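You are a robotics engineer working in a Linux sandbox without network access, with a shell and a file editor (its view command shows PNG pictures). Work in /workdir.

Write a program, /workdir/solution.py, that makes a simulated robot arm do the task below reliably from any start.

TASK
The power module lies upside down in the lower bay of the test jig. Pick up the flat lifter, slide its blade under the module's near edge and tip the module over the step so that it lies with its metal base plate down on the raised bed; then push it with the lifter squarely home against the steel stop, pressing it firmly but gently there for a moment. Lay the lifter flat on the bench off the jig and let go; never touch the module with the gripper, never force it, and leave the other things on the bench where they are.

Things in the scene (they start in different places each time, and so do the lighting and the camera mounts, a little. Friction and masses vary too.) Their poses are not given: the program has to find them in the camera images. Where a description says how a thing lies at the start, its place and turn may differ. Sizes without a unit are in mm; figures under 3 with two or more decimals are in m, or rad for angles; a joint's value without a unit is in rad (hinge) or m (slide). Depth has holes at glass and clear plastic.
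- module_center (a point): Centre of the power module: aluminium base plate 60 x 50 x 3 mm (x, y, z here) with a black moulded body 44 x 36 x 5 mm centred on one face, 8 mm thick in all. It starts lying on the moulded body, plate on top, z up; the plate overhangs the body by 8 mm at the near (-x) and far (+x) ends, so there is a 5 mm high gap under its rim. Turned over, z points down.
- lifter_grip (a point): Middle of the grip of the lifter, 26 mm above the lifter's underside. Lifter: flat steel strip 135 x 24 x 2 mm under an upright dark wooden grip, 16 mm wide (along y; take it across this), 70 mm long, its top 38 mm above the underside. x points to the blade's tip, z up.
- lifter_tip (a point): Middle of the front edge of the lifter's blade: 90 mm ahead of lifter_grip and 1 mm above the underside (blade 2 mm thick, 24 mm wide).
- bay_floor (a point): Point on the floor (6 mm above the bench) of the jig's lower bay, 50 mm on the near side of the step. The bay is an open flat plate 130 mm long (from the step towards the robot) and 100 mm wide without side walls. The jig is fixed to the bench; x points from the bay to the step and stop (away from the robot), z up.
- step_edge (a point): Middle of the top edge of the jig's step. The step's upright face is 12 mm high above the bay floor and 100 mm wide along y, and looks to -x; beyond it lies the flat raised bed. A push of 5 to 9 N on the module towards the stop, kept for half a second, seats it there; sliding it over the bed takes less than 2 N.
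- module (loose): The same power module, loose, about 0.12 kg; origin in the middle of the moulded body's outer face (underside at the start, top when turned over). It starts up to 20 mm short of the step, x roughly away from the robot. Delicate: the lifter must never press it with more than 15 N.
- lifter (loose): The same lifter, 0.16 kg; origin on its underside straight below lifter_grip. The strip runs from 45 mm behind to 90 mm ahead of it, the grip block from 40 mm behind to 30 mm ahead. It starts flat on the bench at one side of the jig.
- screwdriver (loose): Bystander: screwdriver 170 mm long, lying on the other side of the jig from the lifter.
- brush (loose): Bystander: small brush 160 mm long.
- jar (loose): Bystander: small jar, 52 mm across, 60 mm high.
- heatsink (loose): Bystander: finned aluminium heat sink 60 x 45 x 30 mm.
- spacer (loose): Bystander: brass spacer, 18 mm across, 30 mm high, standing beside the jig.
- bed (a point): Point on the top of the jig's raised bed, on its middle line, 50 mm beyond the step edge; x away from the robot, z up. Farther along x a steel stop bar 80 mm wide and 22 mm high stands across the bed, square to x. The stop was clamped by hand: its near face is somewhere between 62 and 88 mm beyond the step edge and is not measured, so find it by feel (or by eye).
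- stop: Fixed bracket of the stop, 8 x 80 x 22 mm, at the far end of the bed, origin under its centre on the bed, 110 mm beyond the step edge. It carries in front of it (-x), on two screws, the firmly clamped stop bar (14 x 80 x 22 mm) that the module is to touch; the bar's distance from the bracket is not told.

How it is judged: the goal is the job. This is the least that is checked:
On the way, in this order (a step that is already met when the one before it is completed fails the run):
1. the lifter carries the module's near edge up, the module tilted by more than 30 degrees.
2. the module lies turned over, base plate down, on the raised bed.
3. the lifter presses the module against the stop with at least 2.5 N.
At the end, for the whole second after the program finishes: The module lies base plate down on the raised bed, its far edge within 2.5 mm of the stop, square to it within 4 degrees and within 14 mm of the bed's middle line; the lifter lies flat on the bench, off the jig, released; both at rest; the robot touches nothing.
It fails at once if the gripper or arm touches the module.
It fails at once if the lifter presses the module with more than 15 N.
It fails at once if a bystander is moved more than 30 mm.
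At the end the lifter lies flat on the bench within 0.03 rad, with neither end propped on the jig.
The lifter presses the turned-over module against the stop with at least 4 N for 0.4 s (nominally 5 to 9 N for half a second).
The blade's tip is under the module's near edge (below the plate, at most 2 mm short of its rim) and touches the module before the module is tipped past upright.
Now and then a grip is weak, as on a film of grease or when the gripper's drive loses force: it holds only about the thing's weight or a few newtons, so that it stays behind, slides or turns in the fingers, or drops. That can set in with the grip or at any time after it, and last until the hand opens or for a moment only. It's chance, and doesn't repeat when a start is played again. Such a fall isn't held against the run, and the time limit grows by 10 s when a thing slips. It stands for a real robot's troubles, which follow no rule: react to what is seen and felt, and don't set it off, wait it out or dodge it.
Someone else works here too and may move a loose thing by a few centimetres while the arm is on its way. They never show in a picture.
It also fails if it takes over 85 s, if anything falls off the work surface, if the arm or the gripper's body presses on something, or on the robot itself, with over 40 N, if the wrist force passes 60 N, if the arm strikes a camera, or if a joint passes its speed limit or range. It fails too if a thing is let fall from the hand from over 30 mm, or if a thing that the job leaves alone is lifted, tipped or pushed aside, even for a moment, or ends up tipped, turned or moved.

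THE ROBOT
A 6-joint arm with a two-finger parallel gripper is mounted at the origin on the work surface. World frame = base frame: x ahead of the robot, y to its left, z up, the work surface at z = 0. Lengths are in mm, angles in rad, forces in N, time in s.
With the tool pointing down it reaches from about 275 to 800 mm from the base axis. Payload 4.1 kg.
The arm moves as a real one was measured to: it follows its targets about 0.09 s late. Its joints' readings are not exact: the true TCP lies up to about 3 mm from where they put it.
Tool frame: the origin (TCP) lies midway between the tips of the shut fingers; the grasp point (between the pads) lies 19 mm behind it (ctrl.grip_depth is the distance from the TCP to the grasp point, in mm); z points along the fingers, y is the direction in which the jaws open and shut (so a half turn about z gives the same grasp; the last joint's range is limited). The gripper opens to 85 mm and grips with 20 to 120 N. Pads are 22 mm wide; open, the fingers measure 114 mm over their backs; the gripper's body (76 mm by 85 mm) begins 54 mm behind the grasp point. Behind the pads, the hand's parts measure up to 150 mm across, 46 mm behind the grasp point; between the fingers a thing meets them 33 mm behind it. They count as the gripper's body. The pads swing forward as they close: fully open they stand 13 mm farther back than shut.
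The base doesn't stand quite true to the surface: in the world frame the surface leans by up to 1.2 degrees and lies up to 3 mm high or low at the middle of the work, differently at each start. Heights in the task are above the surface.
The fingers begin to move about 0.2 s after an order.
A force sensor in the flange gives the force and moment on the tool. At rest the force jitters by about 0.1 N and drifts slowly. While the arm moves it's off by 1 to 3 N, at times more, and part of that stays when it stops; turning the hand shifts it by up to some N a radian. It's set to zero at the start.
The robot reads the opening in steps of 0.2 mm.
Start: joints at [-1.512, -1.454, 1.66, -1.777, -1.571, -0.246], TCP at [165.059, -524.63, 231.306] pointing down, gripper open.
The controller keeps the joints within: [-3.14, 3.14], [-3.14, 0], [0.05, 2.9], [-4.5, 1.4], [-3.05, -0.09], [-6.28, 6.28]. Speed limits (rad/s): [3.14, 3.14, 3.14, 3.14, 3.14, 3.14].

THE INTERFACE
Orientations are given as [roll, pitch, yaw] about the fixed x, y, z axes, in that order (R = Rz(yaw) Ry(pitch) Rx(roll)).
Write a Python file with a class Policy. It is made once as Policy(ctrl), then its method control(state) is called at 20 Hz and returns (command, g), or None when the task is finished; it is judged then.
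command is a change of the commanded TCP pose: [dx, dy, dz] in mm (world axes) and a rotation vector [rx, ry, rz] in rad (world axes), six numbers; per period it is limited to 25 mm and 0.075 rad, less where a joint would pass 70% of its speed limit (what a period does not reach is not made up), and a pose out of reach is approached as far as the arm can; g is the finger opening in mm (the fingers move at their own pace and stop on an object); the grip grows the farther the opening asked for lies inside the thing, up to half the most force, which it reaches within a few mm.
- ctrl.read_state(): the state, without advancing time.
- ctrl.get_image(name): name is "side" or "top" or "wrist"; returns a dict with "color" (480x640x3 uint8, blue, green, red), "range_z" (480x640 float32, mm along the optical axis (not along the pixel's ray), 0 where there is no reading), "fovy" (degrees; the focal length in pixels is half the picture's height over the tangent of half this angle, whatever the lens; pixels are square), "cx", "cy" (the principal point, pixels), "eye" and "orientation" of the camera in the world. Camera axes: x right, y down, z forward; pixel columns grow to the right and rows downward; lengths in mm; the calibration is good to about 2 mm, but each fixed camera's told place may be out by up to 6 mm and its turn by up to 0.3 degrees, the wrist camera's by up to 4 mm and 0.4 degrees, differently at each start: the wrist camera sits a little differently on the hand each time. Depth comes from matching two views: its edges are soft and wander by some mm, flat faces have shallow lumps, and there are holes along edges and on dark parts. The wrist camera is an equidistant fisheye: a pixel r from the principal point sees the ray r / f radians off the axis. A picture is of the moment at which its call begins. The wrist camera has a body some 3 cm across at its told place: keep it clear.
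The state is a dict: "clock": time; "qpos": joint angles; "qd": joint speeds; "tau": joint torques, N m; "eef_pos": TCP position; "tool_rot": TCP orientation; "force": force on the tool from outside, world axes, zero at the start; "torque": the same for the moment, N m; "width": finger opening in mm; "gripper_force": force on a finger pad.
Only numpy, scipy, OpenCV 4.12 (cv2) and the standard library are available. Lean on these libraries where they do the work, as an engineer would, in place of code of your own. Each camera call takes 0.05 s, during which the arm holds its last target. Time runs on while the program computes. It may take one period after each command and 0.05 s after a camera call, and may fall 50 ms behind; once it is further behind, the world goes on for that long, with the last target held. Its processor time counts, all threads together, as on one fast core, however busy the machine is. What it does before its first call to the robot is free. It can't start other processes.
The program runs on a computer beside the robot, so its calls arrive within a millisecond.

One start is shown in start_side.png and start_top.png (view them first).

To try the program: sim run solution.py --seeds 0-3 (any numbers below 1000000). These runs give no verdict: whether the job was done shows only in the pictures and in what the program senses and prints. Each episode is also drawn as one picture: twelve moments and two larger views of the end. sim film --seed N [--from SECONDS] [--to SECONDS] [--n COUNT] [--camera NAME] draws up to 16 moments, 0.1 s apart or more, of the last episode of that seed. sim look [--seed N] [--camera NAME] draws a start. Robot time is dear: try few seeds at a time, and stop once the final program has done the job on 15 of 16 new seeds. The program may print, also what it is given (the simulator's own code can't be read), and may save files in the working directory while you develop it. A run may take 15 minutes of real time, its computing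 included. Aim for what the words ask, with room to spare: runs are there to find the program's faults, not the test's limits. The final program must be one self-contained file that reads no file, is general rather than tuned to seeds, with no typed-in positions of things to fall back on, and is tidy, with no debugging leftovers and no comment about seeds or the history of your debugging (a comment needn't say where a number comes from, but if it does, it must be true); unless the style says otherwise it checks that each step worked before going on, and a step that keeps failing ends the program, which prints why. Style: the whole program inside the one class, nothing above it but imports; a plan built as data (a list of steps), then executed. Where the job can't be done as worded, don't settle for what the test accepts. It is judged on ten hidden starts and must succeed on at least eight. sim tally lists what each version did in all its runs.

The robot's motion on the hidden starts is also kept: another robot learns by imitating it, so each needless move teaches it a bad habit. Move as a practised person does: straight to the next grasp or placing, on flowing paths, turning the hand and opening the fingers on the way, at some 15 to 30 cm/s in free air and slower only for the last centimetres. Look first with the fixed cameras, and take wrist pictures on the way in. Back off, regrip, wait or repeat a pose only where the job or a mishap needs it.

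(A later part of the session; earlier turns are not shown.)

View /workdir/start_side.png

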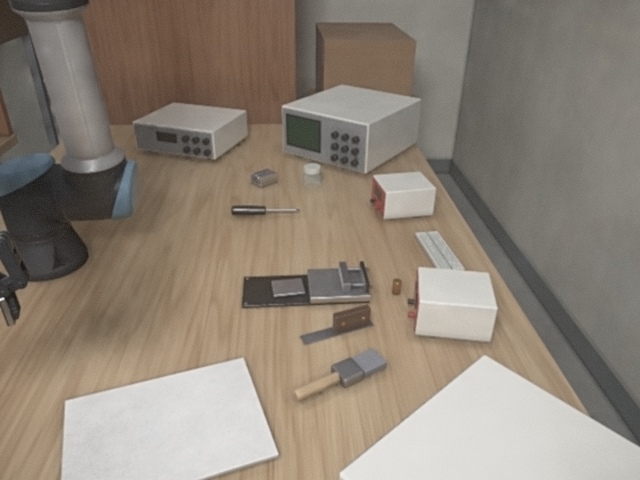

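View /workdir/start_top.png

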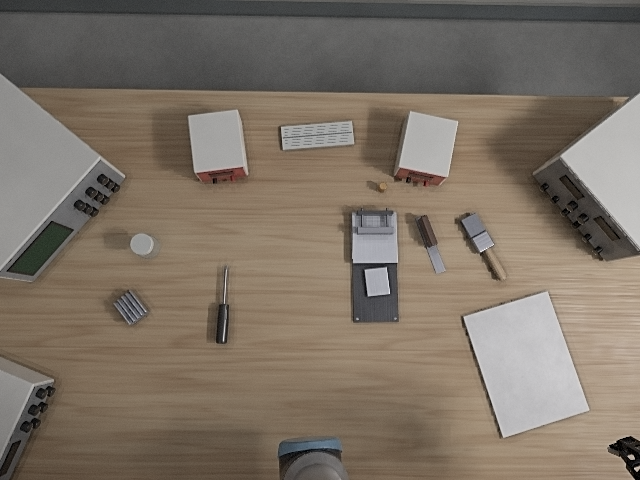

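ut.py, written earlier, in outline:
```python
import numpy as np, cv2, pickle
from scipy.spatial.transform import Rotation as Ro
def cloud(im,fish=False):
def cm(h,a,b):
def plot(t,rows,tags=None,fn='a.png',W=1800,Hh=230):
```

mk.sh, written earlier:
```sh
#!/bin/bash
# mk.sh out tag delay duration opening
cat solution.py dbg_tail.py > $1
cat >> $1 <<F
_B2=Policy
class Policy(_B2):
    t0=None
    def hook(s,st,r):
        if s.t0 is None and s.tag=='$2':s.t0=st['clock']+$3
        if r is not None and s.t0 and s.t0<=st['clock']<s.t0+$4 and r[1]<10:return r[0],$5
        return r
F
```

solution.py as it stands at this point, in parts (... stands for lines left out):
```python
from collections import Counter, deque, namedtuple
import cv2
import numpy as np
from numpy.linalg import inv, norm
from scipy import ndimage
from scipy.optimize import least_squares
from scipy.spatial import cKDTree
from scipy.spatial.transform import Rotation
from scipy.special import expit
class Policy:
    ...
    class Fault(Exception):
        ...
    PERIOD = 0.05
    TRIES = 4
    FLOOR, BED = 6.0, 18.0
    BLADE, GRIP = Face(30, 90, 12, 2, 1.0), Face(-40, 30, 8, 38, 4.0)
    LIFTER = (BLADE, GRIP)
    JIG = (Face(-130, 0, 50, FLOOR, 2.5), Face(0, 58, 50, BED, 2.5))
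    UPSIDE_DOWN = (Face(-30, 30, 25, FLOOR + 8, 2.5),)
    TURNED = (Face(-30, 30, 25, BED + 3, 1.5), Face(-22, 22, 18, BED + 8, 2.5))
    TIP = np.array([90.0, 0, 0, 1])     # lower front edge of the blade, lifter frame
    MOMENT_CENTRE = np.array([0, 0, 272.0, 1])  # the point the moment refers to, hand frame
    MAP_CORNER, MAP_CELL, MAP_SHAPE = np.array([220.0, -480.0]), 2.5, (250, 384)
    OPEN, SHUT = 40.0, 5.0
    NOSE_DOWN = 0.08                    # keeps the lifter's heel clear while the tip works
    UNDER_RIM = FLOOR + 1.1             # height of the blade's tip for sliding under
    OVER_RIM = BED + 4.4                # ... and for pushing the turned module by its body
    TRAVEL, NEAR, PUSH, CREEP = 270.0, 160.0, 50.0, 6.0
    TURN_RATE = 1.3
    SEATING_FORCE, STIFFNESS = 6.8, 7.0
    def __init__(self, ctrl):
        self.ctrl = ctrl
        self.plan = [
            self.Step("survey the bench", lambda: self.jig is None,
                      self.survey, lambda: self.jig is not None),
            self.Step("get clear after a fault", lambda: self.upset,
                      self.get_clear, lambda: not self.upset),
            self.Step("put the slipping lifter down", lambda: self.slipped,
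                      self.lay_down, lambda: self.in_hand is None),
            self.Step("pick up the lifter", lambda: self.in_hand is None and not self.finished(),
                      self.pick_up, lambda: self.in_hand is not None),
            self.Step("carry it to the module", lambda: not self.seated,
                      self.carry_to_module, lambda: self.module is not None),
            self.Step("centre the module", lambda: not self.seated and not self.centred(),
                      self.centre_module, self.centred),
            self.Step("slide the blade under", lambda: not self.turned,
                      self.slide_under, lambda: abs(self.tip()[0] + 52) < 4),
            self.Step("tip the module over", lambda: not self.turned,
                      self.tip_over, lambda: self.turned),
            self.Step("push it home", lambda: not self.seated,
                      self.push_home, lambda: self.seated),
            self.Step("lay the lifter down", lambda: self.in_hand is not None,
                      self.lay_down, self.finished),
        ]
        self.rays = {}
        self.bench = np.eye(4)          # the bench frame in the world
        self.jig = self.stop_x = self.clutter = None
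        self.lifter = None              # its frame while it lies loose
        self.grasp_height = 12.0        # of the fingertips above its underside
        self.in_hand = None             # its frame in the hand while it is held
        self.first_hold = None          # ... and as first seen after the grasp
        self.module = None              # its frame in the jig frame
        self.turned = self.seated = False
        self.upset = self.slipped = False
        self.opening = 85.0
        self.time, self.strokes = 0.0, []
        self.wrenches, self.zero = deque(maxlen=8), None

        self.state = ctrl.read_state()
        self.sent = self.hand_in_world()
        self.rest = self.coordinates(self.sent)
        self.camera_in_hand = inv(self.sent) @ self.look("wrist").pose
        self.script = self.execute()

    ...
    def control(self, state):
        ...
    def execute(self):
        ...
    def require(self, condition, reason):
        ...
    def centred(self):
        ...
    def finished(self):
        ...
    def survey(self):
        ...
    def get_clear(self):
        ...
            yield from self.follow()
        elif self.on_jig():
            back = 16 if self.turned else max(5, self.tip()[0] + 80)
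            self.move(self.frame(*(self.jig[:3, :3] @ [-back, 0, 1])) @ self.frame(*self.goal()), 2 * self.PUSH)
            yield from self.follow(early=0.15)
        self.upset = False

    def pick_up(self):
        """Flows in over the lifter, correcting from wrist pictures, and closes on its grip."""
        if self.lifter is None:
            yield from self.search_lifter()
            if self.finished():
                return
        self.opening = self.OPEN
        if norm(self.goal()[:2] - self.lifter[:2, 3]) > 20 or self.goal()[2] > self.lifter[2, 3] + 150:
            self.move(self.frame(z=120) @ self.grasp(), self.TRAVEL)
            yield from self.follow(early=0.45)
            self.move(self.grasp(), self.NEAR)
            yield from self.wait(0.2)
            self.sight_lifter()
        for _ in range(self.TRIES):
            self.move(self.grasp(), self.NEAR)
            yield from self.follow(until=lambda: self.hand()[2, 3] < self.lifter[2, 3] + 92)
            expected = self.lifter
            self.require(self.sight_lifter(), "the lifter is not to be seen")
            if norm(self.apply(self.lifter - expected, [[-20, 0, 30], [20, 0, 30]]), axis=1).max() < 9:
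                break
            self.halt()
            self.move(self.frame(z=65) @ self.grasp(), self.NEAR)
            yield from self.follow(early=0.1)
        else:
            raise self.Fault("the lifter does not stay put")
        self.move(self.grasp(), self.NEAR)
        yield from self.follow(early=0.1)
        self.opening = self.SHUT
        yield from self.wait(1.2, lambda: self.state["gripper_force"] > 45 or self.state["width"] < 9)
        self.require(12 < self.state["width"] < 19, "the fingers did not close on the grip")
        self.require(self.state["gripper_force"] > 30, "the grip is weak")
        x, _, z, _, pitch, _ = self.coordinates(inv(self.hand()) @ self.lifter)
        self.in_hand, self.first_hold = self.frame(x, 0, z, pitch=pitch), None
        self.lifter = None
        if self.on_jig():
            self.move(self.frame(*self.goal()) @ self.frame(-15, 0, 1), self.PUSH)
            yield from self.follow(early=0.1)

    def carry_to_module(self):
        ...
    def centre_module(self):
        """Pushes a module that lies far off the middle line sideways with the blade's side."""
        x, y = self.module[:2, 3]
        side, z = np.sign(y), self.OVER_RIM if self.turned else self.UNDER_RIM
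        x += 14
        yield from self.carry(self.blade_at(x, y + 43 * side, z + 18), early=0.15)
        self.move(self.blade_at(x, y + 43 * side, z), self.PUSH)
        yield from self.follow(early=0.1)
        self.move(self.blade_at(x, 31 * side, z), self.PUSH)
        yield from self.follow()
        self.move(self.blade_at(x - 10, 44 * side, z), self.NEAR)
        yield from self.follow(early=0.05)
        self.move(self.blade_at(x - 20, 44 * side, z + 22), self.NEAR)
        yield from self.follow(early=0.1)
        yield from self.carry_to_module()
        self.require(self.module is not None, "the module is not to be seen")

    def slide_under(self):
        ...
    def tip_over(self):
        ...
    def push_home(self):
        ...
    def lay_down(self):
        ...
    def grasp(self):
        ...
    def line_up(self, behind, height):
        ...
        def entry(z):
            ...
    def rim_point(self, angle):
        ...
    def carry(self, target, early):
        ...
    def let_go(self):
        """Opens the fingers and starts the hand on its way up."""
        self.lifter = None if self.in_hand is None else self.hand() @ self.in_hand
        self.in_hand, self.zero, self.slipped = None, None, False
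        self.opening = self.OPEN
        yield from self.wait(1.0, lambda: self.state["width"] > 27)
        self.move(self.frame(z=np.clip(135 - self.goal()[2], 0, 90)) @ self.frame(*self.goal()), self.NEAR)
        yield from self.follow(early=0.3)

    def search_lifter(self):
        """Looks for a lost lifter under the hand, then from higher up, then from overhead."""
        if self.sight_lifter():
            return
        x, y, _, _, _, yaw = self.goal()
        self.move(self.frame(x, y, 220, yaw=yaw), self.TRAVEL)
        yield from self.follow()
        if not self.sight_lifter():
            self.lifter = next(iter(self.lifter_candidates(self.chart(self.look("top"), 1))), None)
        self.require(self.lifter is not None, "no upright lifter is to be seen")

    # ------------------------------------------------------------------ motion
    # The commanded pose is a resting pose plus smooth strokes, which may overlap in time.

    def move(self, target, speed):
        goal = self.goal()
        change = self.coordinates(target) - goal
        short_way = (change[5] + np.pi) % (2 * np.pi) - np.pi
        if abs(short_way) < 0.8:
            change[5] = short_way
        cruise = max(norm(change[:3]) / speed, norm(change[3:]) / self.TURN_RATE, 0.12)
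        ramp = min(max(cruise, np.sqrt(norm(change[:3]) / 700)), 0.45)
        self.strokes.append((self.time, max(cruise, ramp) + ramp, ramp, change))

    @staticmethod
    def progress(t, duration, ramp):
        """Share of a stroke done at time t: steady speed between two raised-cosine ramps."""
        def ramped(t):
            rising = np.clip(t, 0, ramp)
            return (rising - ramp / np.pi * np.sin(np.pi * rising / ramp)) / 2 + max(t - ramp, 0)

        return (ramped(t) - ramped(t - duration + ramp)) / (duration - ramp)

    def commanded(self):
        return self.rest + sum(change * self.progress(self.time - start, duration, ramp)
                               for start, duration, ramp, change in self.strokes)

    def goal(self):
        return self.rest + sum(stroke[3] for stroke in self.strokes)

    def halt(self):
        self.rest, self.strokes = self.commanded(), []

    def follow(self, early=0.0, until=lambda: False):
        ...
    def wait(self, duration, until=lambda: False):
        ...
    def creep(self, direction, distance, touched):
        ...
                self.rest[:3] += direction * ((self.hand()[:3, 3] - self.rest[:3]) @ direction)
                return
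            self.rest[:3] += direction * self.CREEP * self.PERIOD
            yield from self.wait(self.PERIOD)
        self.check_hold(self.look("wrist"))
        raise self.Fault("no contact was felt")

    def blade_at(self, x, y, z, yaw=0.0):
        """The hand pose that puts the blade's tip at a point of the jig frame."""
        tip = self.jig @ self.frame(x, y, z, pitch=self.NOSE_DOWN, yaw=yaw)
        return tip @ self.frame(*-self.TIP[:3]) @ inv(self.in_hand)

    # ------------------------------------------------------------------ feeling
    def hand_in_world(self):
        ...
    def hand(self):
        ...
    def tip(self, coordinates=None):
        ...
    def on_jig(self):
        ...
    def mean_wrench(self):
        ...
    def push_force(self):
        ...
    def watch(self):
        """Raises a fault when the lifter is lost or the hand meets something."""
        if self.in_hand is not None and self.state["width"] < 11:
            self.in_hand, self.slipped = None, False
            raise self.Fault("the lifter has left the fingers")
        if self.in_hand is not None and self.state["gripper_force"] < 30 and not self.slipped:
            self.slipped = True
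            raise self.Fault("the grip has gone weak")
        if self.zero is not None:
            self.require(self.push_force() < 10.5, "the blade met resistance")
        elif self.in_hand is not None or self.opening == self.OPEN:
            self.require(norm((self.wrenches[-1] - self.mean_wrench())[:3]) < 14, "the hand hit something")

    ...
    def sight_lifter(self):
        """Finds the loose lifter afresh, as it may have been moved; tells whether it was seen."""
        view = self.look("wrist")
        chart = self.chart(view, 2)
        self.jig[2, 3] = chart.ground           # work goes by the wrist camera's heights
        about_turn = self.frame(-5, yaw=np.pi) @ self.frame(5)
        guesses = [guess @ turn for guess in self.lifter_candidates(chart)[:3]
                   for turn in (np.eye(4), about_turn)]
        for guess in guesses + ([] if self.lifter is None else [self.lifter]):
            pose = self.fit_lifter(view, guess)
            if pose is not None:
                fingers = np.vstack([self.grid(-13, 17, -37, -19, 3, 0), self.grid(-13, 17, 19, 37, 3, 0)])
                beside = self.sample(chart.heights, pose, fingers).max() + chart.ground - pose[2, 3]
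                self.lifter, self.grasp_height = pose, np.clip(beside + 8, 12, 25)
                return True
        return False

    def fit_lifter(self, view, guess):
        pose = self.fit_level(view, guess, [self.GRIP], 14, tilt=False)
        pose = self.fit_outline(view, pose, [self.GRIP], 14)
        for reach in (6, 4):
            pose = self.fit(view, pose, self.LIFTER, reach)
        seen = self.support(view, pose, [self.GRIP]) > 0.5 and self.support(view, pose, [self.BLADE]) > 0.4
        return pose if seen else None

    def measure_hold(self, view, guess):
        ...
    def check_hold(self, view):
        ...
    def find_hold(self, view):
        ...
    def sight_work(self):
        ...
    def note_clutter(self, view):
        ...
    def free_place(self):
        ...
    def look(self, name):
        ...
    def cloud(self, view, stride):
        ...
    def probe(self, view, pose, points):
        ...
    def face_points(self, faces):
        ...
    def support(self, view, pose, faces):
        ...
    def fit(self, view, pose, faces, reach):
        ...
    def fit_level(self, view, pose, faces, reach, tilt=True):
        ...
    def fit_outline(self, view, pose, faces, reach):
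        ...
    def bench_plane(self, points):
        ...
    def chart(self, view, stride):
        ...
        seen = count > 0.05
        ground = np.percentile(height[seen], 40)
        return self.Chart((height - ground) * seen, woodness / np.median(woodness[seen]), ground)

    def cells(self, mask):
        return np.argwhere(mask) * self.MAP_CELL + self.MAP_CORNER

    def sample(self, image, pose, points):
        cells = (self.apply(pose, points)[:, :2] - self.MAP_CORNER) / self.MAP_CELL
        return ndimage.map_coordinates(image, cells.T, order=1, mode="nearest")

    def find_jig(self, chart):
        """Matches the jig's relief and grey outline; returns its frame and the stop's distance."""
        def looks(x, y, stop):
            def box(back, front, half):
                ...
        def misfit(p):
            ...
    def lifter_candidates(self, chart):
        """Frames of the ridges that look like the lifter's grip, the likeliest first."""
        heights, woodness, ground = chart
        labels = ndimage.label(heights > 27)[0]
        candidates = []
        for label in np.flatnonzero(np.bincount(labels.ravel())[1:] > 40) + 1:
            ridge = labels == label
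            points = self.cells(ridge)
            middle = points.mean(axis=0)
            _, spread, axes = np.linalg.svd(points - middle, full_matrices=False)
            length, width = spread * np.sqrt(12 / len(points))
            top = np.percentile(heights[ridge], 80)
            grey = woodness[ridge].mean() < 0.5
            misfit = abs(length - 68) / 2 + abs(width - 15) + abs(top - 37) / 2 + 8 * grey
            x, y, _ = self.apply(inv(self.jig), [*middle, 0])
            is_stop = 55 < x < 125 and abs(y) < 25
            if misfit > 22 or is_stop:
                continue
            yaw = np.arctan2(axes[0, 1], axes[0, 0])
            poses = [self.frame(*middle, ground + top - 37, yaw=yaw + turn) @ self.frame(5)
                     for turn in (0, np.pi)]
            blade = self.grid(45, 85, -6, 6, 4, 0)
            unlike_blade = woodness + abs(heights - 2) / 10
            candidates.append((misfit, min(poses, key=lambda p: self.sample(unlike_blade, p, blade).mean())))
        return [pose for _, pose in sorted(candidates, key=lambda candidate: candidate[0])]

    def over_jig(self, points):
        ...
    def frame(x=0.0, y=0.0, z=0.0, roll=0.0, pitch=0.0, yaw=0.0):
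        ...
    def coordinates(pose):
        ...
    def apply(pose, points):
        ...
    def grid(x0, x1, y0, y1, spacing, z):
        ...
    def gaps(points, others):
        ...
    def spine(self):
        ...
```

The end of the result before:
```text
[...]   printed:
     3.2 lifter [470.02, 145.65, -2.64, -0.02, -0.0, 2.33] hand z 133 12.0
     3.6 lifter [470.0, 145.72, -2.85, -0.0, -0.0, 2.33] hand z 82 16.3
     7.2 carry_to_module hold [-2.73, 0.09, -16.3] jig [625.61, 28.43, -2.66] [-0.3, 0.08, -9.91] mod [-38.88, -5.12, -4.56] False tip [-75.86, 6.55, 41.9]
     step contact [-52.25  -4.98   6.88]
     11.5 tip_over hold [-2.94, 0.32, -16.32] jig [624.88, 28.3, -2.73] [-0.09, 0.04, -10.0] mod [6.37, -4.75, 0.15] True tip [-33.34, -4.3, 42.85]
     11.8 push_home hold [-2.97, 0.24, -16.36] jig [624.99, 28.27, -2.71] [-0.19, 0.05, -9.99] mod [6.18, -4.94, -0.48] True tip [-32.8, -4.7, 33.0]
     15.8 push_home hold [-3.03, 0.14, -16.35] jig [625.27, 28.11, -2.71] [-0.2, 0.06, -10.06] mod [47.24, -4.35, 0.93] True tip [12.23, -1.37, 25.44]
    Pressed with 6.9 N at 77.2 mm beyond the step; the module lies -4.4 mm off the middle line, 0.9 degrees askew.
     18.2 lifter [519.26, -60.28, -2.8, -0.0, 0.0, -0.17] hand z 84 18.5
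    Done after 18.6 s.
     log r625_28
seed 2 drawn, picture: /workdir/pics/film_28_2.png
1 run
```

```bash
cd /workdir; python3 -c "
from ut import *
log,ims,B,jig=load('r590_47')
print([(i,t[0],t[1],round(t[3]['clock'],1)) for i,t in enumerate(ims)])
k=[i for i,t in enumerate(ims) if t[1]=='wrist' and 18<t[3]['clock']<19.3][:2]
cv2.imwrite('b.png',np.vstack([np.hstack([ims[i][2]['color'],cm(((cloud(ims[i][2],1)-B[:3,3])@B[:3,:3])[...,2],-5,60)]) for i in k]))
"; sim film --seed 13 --from 16.2 --to 17.8 --n 16 --camera wrist
```

View /workdir/b.png

```text
[(0, '', 'wrist', 0.0), (1, 'survey', 'top', 0.1), (2, 'pick_up', 'wrist', 3.9), (3, 'pick_up', 'wrist', 4.4), (4, 'carry_to_module', 'wrist', 5.6), (5, 'carry_to_module', 'wrist', 8.3), (6, 'slide_under', 'wrist', 8.7), (7, 'tip_over', 'wrist', 11.1), (8, 'tip_over', 'wrist', 12.6), (9, 'push_home', 'wrist', 12.9), (10, 'push_home', 'wrist', 15.8), (11, 'push_home', 'wrist', 16.1), (12, 'get_clear', 'wrist', 16.6), (13, 'pick_up', 'wrist', 18.4), (14, 'pick_up', 'wrist', 19.2), (15, 'pick_up', 'top', 19.2), (16, 'pick_up', 'wrist', 19.5), (17, 'pick_up', 'wrist', 19.8), (18, 'pick_up', 'top', 19.8), (19, 'pick_up', 'wrist', 20.2), (20, 'pick_up', 'wrist', 20.5), (21, 'pick_up', 'top', 20.5), (22, 'pick_up', 'wrist', 20.8), (23, 'pick_up', 'wrist', 21.1), (24, 'pick_up', 'top', 21.1)]
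picture: /workdir/pics/part_3_13.png
```

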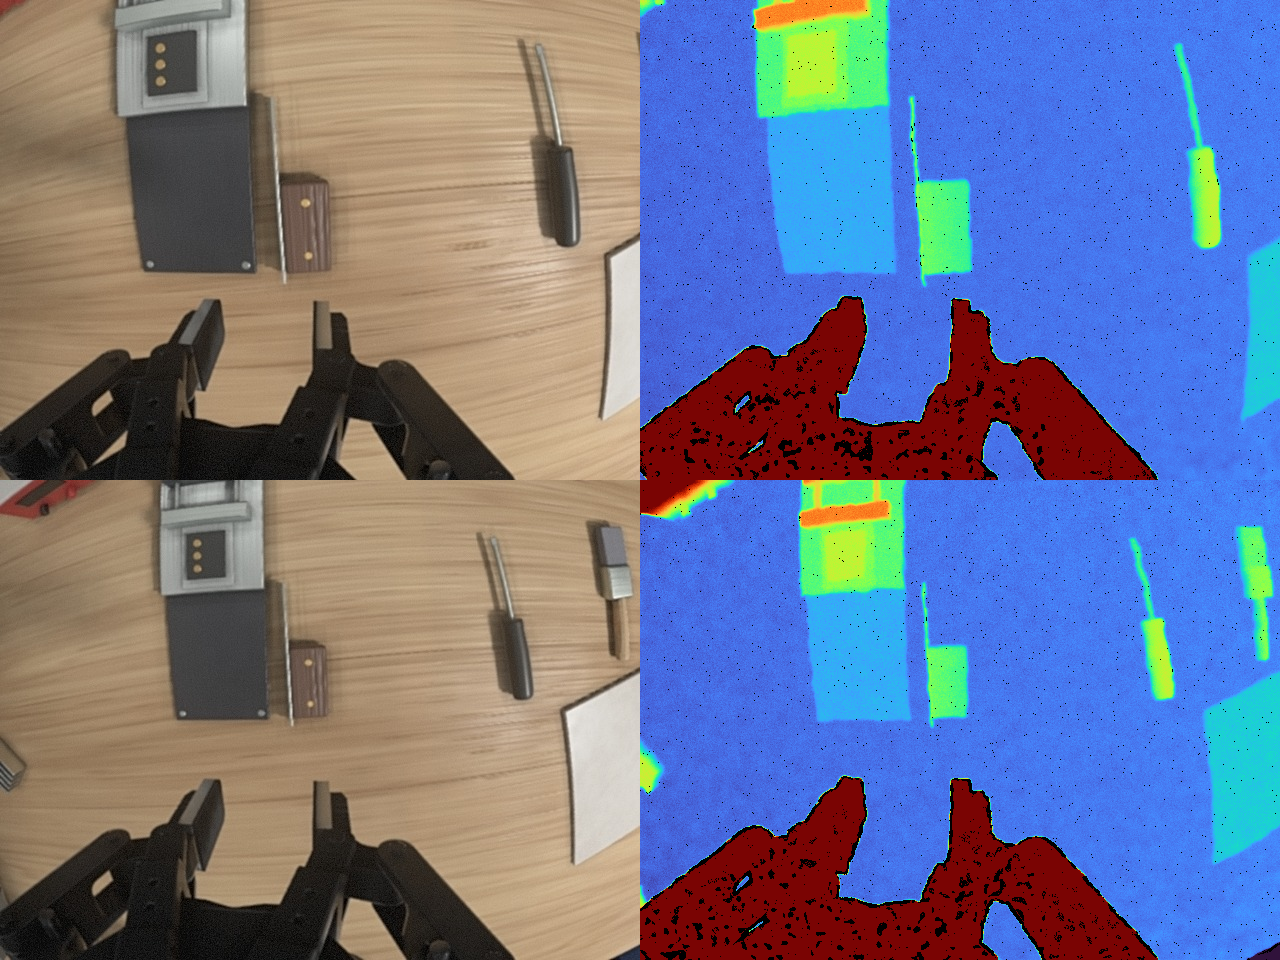

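```bash
cd /workdir; python3 - <<'E'
s=open('solution.py').read()
def cut(a,b,new):
    global s
    i=s.index(a);j=s.index(b,i);s=s[:i]+new+s[j:]
def rep(a,b):
    global s
    assert s.count(a)==1,(a,s.count(a));s=s.replace(a,b)
rep('''            self.Step("pick up the lifter",''','''            self.Step("find the lost lifter", lambda: self.in_hand is None and self.lifter is None,
                      self.search_lifter, lambda: self.lifter is not None or self.toppled is not None),
            self.Step("stand the lifter up", lambda: self.toppled is not None,
                      self.stand_up, lambda: self.lifter is not None),
            self.Step("pick up the lifter",''')
rep('''        if self.lifter is None:
            yield from self.search_lifter()
            if self.finished():
                return
''','')
rep("        self.grasp_height = 12.0 ","        self.toppled = None             # the frame under its grip while it lies on its side\n        self.grasp_height = 12.0 ")
cut('    def search_lifter(self):','    # ------------------------------------------------------------------ motion','')
rep('''    def pick_up(self):''','''    def search_lifter(self):
        """Looks for a lost lifter under the hand, then from higher up, then from overhead."""
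        if self.sight_lifter() or self.sight_toppled():
            return
        x, y, _, _, _, yaw = self.goal()
        self.move(self.frame(x, y, 220, yaw=yaw), self.TRAVEL)
        yield from self.follow()
        if not (self.sight_lifter() or self.sight_toppled()):
            self.lifter = next(iter(self.lifter_candidates(self.chart(self.look("top"), 1))), None)
            self.require(self.lifter is not None, "it is not to be seen")

    def stand_up(self):
        """Takes a toppled lifter by the ends of its grip and rolls it back onto its strip."""
        lying, self.toppled = self.toppled, None
        x, y, z = self.apply(inv(lying), self.clutter + [0, 0, self.jig[2, 3]]).T
        in_the_way = (abs(x) < 170) & (abs(y) < 70) & (z > 33) | (abs(x - 5) < 20) & (abs(y) < 58) & (z > 7)
        self.require(not in_the_way.any(), "there is no room for the hand")
        hand = self.frame(-2, 0, -6, pitch=0.6)         # from the middle of the grip
        lying_hand = lying @ self.frame(z=10.5) @ hand
        self.opening = 85.0
        self.move(self.frame(z=65) @ lying_hand, self.TRAVEL)
        yield from self.follow(early=0.15)
        self.move(lying_hand, self.PUSH)
        yield from self.follow(early=0.1)
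        self.opening = 55.0
        yield from self.wait(1.0, lambda: self.state["gripper_force"] > 30)
        self.require(self.state["width"] > 62, "the fingers did not close on the grip")
        for height, roll, speed in ((29, 0, self.PUSH), (29, -1.55, self.PUSH), (23, -1.55, self.PUSH)):
            self.move(lying @ self.frame(z=height, pitch=roll) @ hand, speed)
            yield from self.follow(early=0.15)
        self.opening = 85.0
        yield from self.wait(1.0, lambda: self.state["width"] > 82)
        self.move(self.frame(z=45) @ self.frame(*self.goal()), self.NEAR)
        yield from self.follow(early=0.3)
        self.move(lying @ self.frame(z=130), self.NEAR)
        yield from self.follow(early=0.1)
        self.sight_lifter()

    def pick_up(self):''')
rep('''for height, roll, speed in ((29, 0, self.PUSH), (29, -1.55, self.PUSH), (23, -1.55, self.PUSH)):
            self.move(lying @ self.frame(z=height, pitch=roll) @ hand, speed)''','''for height, roll in ((29, 0), (29, -1.55), (23, -1.55)):
            self.move(lying @ self.frame(z=height, pitch=roll) @ hand, self.PUSH)''')
rep('''    def fit_lifter(self''','''    def sight_toppled(self):
        """Looks for the grip's broad side; the frame's x points from the strip to the grip's top."""
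        heights, woodness, ground = self.chart(self.look("wrist"), 2)
        wooden = ndimage.binary_opening((heights > 11) & (heights < 31) & (woodness > 0.45), np.ones((3, 3)))
        for patch, middle, length, width, yaw in self.patches(wooden):
            if abs(length - 70) < 9 and abs(width - 36) < 8:
                pose = self.frame(*middle, ground + np.median(heights[patch]) - 18.3, yaw=yaw + np.pi / 2)
                near, far = (np.median(self.sample(heights, pose, self.grid(x - 2, x + 2, -25, 25, 2, 0)))
                             for x in (-9, 9))
                self.toppled = pose @ self.frame(yaw=np.pi * (far > near))      # the strip props it up
                return True
        return False

    def fit_lifter(self''')
cut('        labels = ndimage.label(heights > 27)[0]','            top = np.percentile','''        candidates = []
        for ridge, middle, length, width, yaw in self.patches(heights > 27):
''')
rep("            yaw = np.arctan2(axes[0, 1], axes[0, 0])\n            poses","            poses")
rep('''    def sample(self, image''','''    def patches(self, mask):
        """Yields each sizeable patch of a mask with its middle, length, width and direction."""
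        labels = ndimage.label(mask)[0]
        for label in np.flatnonzero(np.bincount(labels.ravel())[1:] > 40) + 1:
            patch = labels == label
            points = self.cells(patch)
            middle = points.mean(axis=0)
            _, spread, axes = np.linalg.svd(points - middle, full_matrices=False)
            yield patch, middle, *(spread * np.sqrt(12 / len(points))), np.arctan2(axes[0, 1], axes[0, 0])

    def sample(self, image''')
cut("                fingers = np.vstack([self.grid(-13","                self.lifter, self.grasp_height",'''                fingers = np.vstack([self.grid(-11, 15, y - 5, y + 5, 2.5, 0) for y in (-29, 29)])
                beside = self.sample(ndimage.minimum_filter(chart.heights, 3), pose, fingers).max()
                beside += chart.ground - pose[2, 3]
''')
cut("        yield from self.carry(self.blade_at(x, y + 43","        yield from self.carry_to_module()",'''        outside = y + 43 * side
        yield from self.carry(self.blade_at(x, outside, z + 18), early=0.15)
        for place, speed, early in (((x, outside, z), self.PUSH, 0.1), ((x, 32 * side, z), self.PUSH, 0.0),
                                    ((x - 5, 44 * side, z), self.NEAR, 0.05),
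                                    ((x - 20, 44 * side, z + 22), self.NEAR, 0.1)):
            self.move(self.blade_at(*place, pitch=0.015), speed)
            yield from self.follow(early=early)
''')
rep("def blade_at(self, x, y, z, yaw=0.0):","def blade_at(self, x, y, z, yaw=0.0, pitch=NOSE_DOWN):")
rep("pitch=self.NOSE_DOWN, yaw=yaw)","pitch=pitch, yaw=yaw)")
rep("        elif self.in_hand is not None or self.opening == self.OPEN:","        elif self.in_hand is not None or self.state[\"width\"] > self.opening - 2 > self.SHUT:")
rep("        self.opening = self.OPEN\n        yield from self.wait(1.0, lambda: self.state[\"width\"] > 27)","        self.opening = self.OPEN if self.state[\"width\"] < 50 else 85.0\n        yield from self.wait(1.0, lambda: self.state[\"width\"] > self.opening - 12)")
rep("        elif self.in_hand is not None or self.state[\"width\"] > self.opening - 2 > self.SHUT:","        elif self.in_hand is not None or self.opening != self.SHUT:")
open('solution.py','w').write(s)
E
cat solution.py dbg_tail.py > i1.py; cat >> i1.py <<'E'
_B2=Policy
class Policy(_B2):
    def centred(s):return abs(s.module[1,3])<5
E
./mk.sh i2.py lay_down 0.25 0.4 24
(sim run i1.py --seeds 7; sim run i2.py --seeds 13) | grep -v -e 'slide_under hold'
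```

```text
seed 7: ran (20.91 s, 0.11 s of it while the program computed)
  peaks (forces smoothed over 0.04 s; joint_speed as a share of its limit): {'wrist_N': 6.83, 'joint_speed': 0.29}
  printed:
     2.3 lifter [599.91, -324.85, 0.65, 0.0, 0.01, -1.66] hand z 137 12.0
     2.7 lifter [600.11, -325.48, 0.74, -0.0, 0.01, -1.67] hand z 85 12.0
     6.0 carry_to_module hold [-2.34, 2.41, -11.69] jig [530.58, -29.91, 0.55] [0.01, 0.32, -6.46] mod [-36.71, -7.54, 5.46] False tip [-81.62, -11.59, 42.61]
     9.2 centre_module hold [-2.45, 2.33, -11.69] jig [530.23, -29.91, 0.57] [0.13, 0.31, -6.31] mod [-36.05, -1.15, 0.44] False tip [-74.06, -11.12, 42.05]
     step contact [-52.49  -1.09   6.93]
     13.3 tip_over hold [-2.47, 2.4, -11.73] jig [530.22, -30.5, 0.8] [0.01, 0.24, -6.41] mod [8.34, -0.82, -0.09] True tip [-33.39, -0.32, 42.76]
     13.6 push_home hold [-2.31, 2.38, -11.72] jig [530.4, -30.32, 0.9] [-0.02, 0.17, -6.32] mod [8.21, -0.96, -0.01] True tip [-31.73, -0.78, 33.24]
     17.0 push_home hold [-2.33, 2.3, -11.67] jig [530.74, -30.71, 0.97] [0.02, 0.2, -6.19] mod [39.12, -0.88, -0.12] True tip [4.37, 0.43, 25.33]
    Pressed with 6.8 N at 69.1 mm beyond the step; the module lies -0.9 mm off the middle line, -0.1 degrees askew.
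     19.3 lifter [446.54, -131.4, 1.09, 0.01, 0.01, -0.11] hand z 83 12.0
    Done after 19.6 s.
     log r530_-30
seed 7 drawn, picture: /workdir/pics/film_29_7.png
1 run
seed 13: ran (19.73 s, 0.13 s of it while the program computed)
  peaks (forces smoothed over 0.04 s; joint_speed as a share of its limit): {'wrist_N': 7.19, 'joint_speed': 0.47}; upsets: ['lifter was moved 32 mm at 3.1 s']
  printed:
     3.8 lifter [530.83, 251.05, 3.58, 0.0, -0.01, -3.09] hand z 133 12.0
     4.2 lifter [531.12, 251.03, 3.33, -0.0, -0.01, -3.09] hand z 95 12.0
     8.2 carry_to_module hold [-2.64, -0.98, -12.41] jig [590.55, 47.76, 3.62] [-0.15, 0.04, -5.7] mod [-36.38, 2.08, 7.07] False tip [-79.43, 1.56, 41.71]
     step contact [-52.56   2.02   6.86]
     12.5 tip_over hold [-2.53, -1.03, -12.51] jig [590.06, 47.65, 3.64] [-0.13, -0.08, -5.64] mod [6.52, 2.07, 0.03] True tip [-33.19, 2.13, 42.92]
     12.8 push_home hold [-2.57, -0.76, -12.49] jig [589.93, 47.59, 3.54] [-0.16, -0.04, -5.75] mod [6.82, 2.24, 0.18] True tip [-32.38, 2.36, 33.07]
     16.1 push_home hold [-2.7, -1.06, -12.45] jig [590.08, 47.52, 3.45] [-0.12, -0.13, -5.44] mod [33.5, 1.49, -0.6] True tip [-0.97, -0.19, 25.53]
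    Pressed with 6.8 N at 63.5 mm beyond the step; the module lies 1.5 mm off the middle line, -0.6 degrees askew.
    At 16.6 s, could not lay the lifter down: the grip has gone weak.
    At 17.0 s, could not put the slipping lifter down: the lifter has left the fingers.
     18.4 lifter [443.59, -6.4, 4.0, -0.01, -0.0, -0.12] hand z 135 13.2
    Done after 18.4 s.
     log r590_47
seed 13 drawn, picture: /workdir/pics/film_30_13.png
1 run
```

```bash
cd /workdir; ./mk.sh i2.py lay_down 0.25 0.4 24; cat >> i2.py <<'E'
    def grasp(s):return s.lifter@s.frame(2,0,15.9 if s.t0 is None else s.grasp_height)
    def sight_toppled(s):
        r=super().sight_toppled();print(' toppled',r and s.coordinates(s.toppled).round(2));return r
E
sim run i2.py --seeds 13 | tail -n 22
```

```text
seed 13: ran (19.6 s, 0.1 s of it while the program computed)
  peaks (forces smoothed over 0.04 s; joint_speed as a share of its limit): {'wrist_N': 7.05, 'joint_speed': 0.47}; upsets: ['lifter was moved 32 mm at 3.0 s']
  printed:
     3.8 lifter [531.16, 251.6, 3.53, -0.01, -0.01, -3.08] hand z 136 12.0
     4.2 lifter [531.05, 251.03, 3.35, -0.0, -0.01, -3.09] hand z 91 12.0
     8.2 carry_to_module hold [-2.58, -1.02, -16.41] jig [590.35, 47.8, 3.68] [-0.15, 0.02, -5.78] mod [-36.18, 1.93, 7.04] False tip [-79.17, 1.45, 41.9]
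     8.7 slide_under hold [-2.6, -1.07, -16.36] jig [590.38, 47.88, 3.66] [-0.14, -0.1, -5.58] mod [-36.15, 1.73, 6.68] False tip [-75.13, -1.68, 15.48]
     step contact [-52.25   1.74   6.87]
     12.6 tip_over hold [-2.75, -1.03, -16.39] jig [590.21, 47.48, 3.65] [-0.12, -0.06, -5.76] mod [5.71, 2.26, 0.36] True tip [-33.73, 2.15, 42.89]
     12.8 push_home hold [-2.63, -0.88, -16.38] jig [590.39, 47.73, 3.6] [-0.14, -0.06, -5.65] mod [5.58, 1.93, -0.11] True tip [-33.17, 2.06, 33.06]
     16.0 push_home hold [-2.65, -1.03, -16.37] jig [590.22, 47.39, 3.46] [-0.13, -0.1, -5.58] mod [33.29, 1.78, -0.42] True tip [-0.98, 0.26, 25.56]
    Pressed with 6.7 N at 63.3 mm beyond the step; the module lies 1.8 mm off the middle line, -0.4 degrees askew.
    At 16.5 s, could not lay the lifter down: the grip has gone weak.
    At 16.9 s, could not put the slipping lifter down: the lifter has left the fingers.
     18.2 lifter [440.27, -13.36, 3.87, -0.0, -0.0, -0.11] hand z 135 12.0
    Done after 18.2 s.
     log r590_47
seed 13 drawn, picture: /workdir/pics/film_31_13.png
1 run
```

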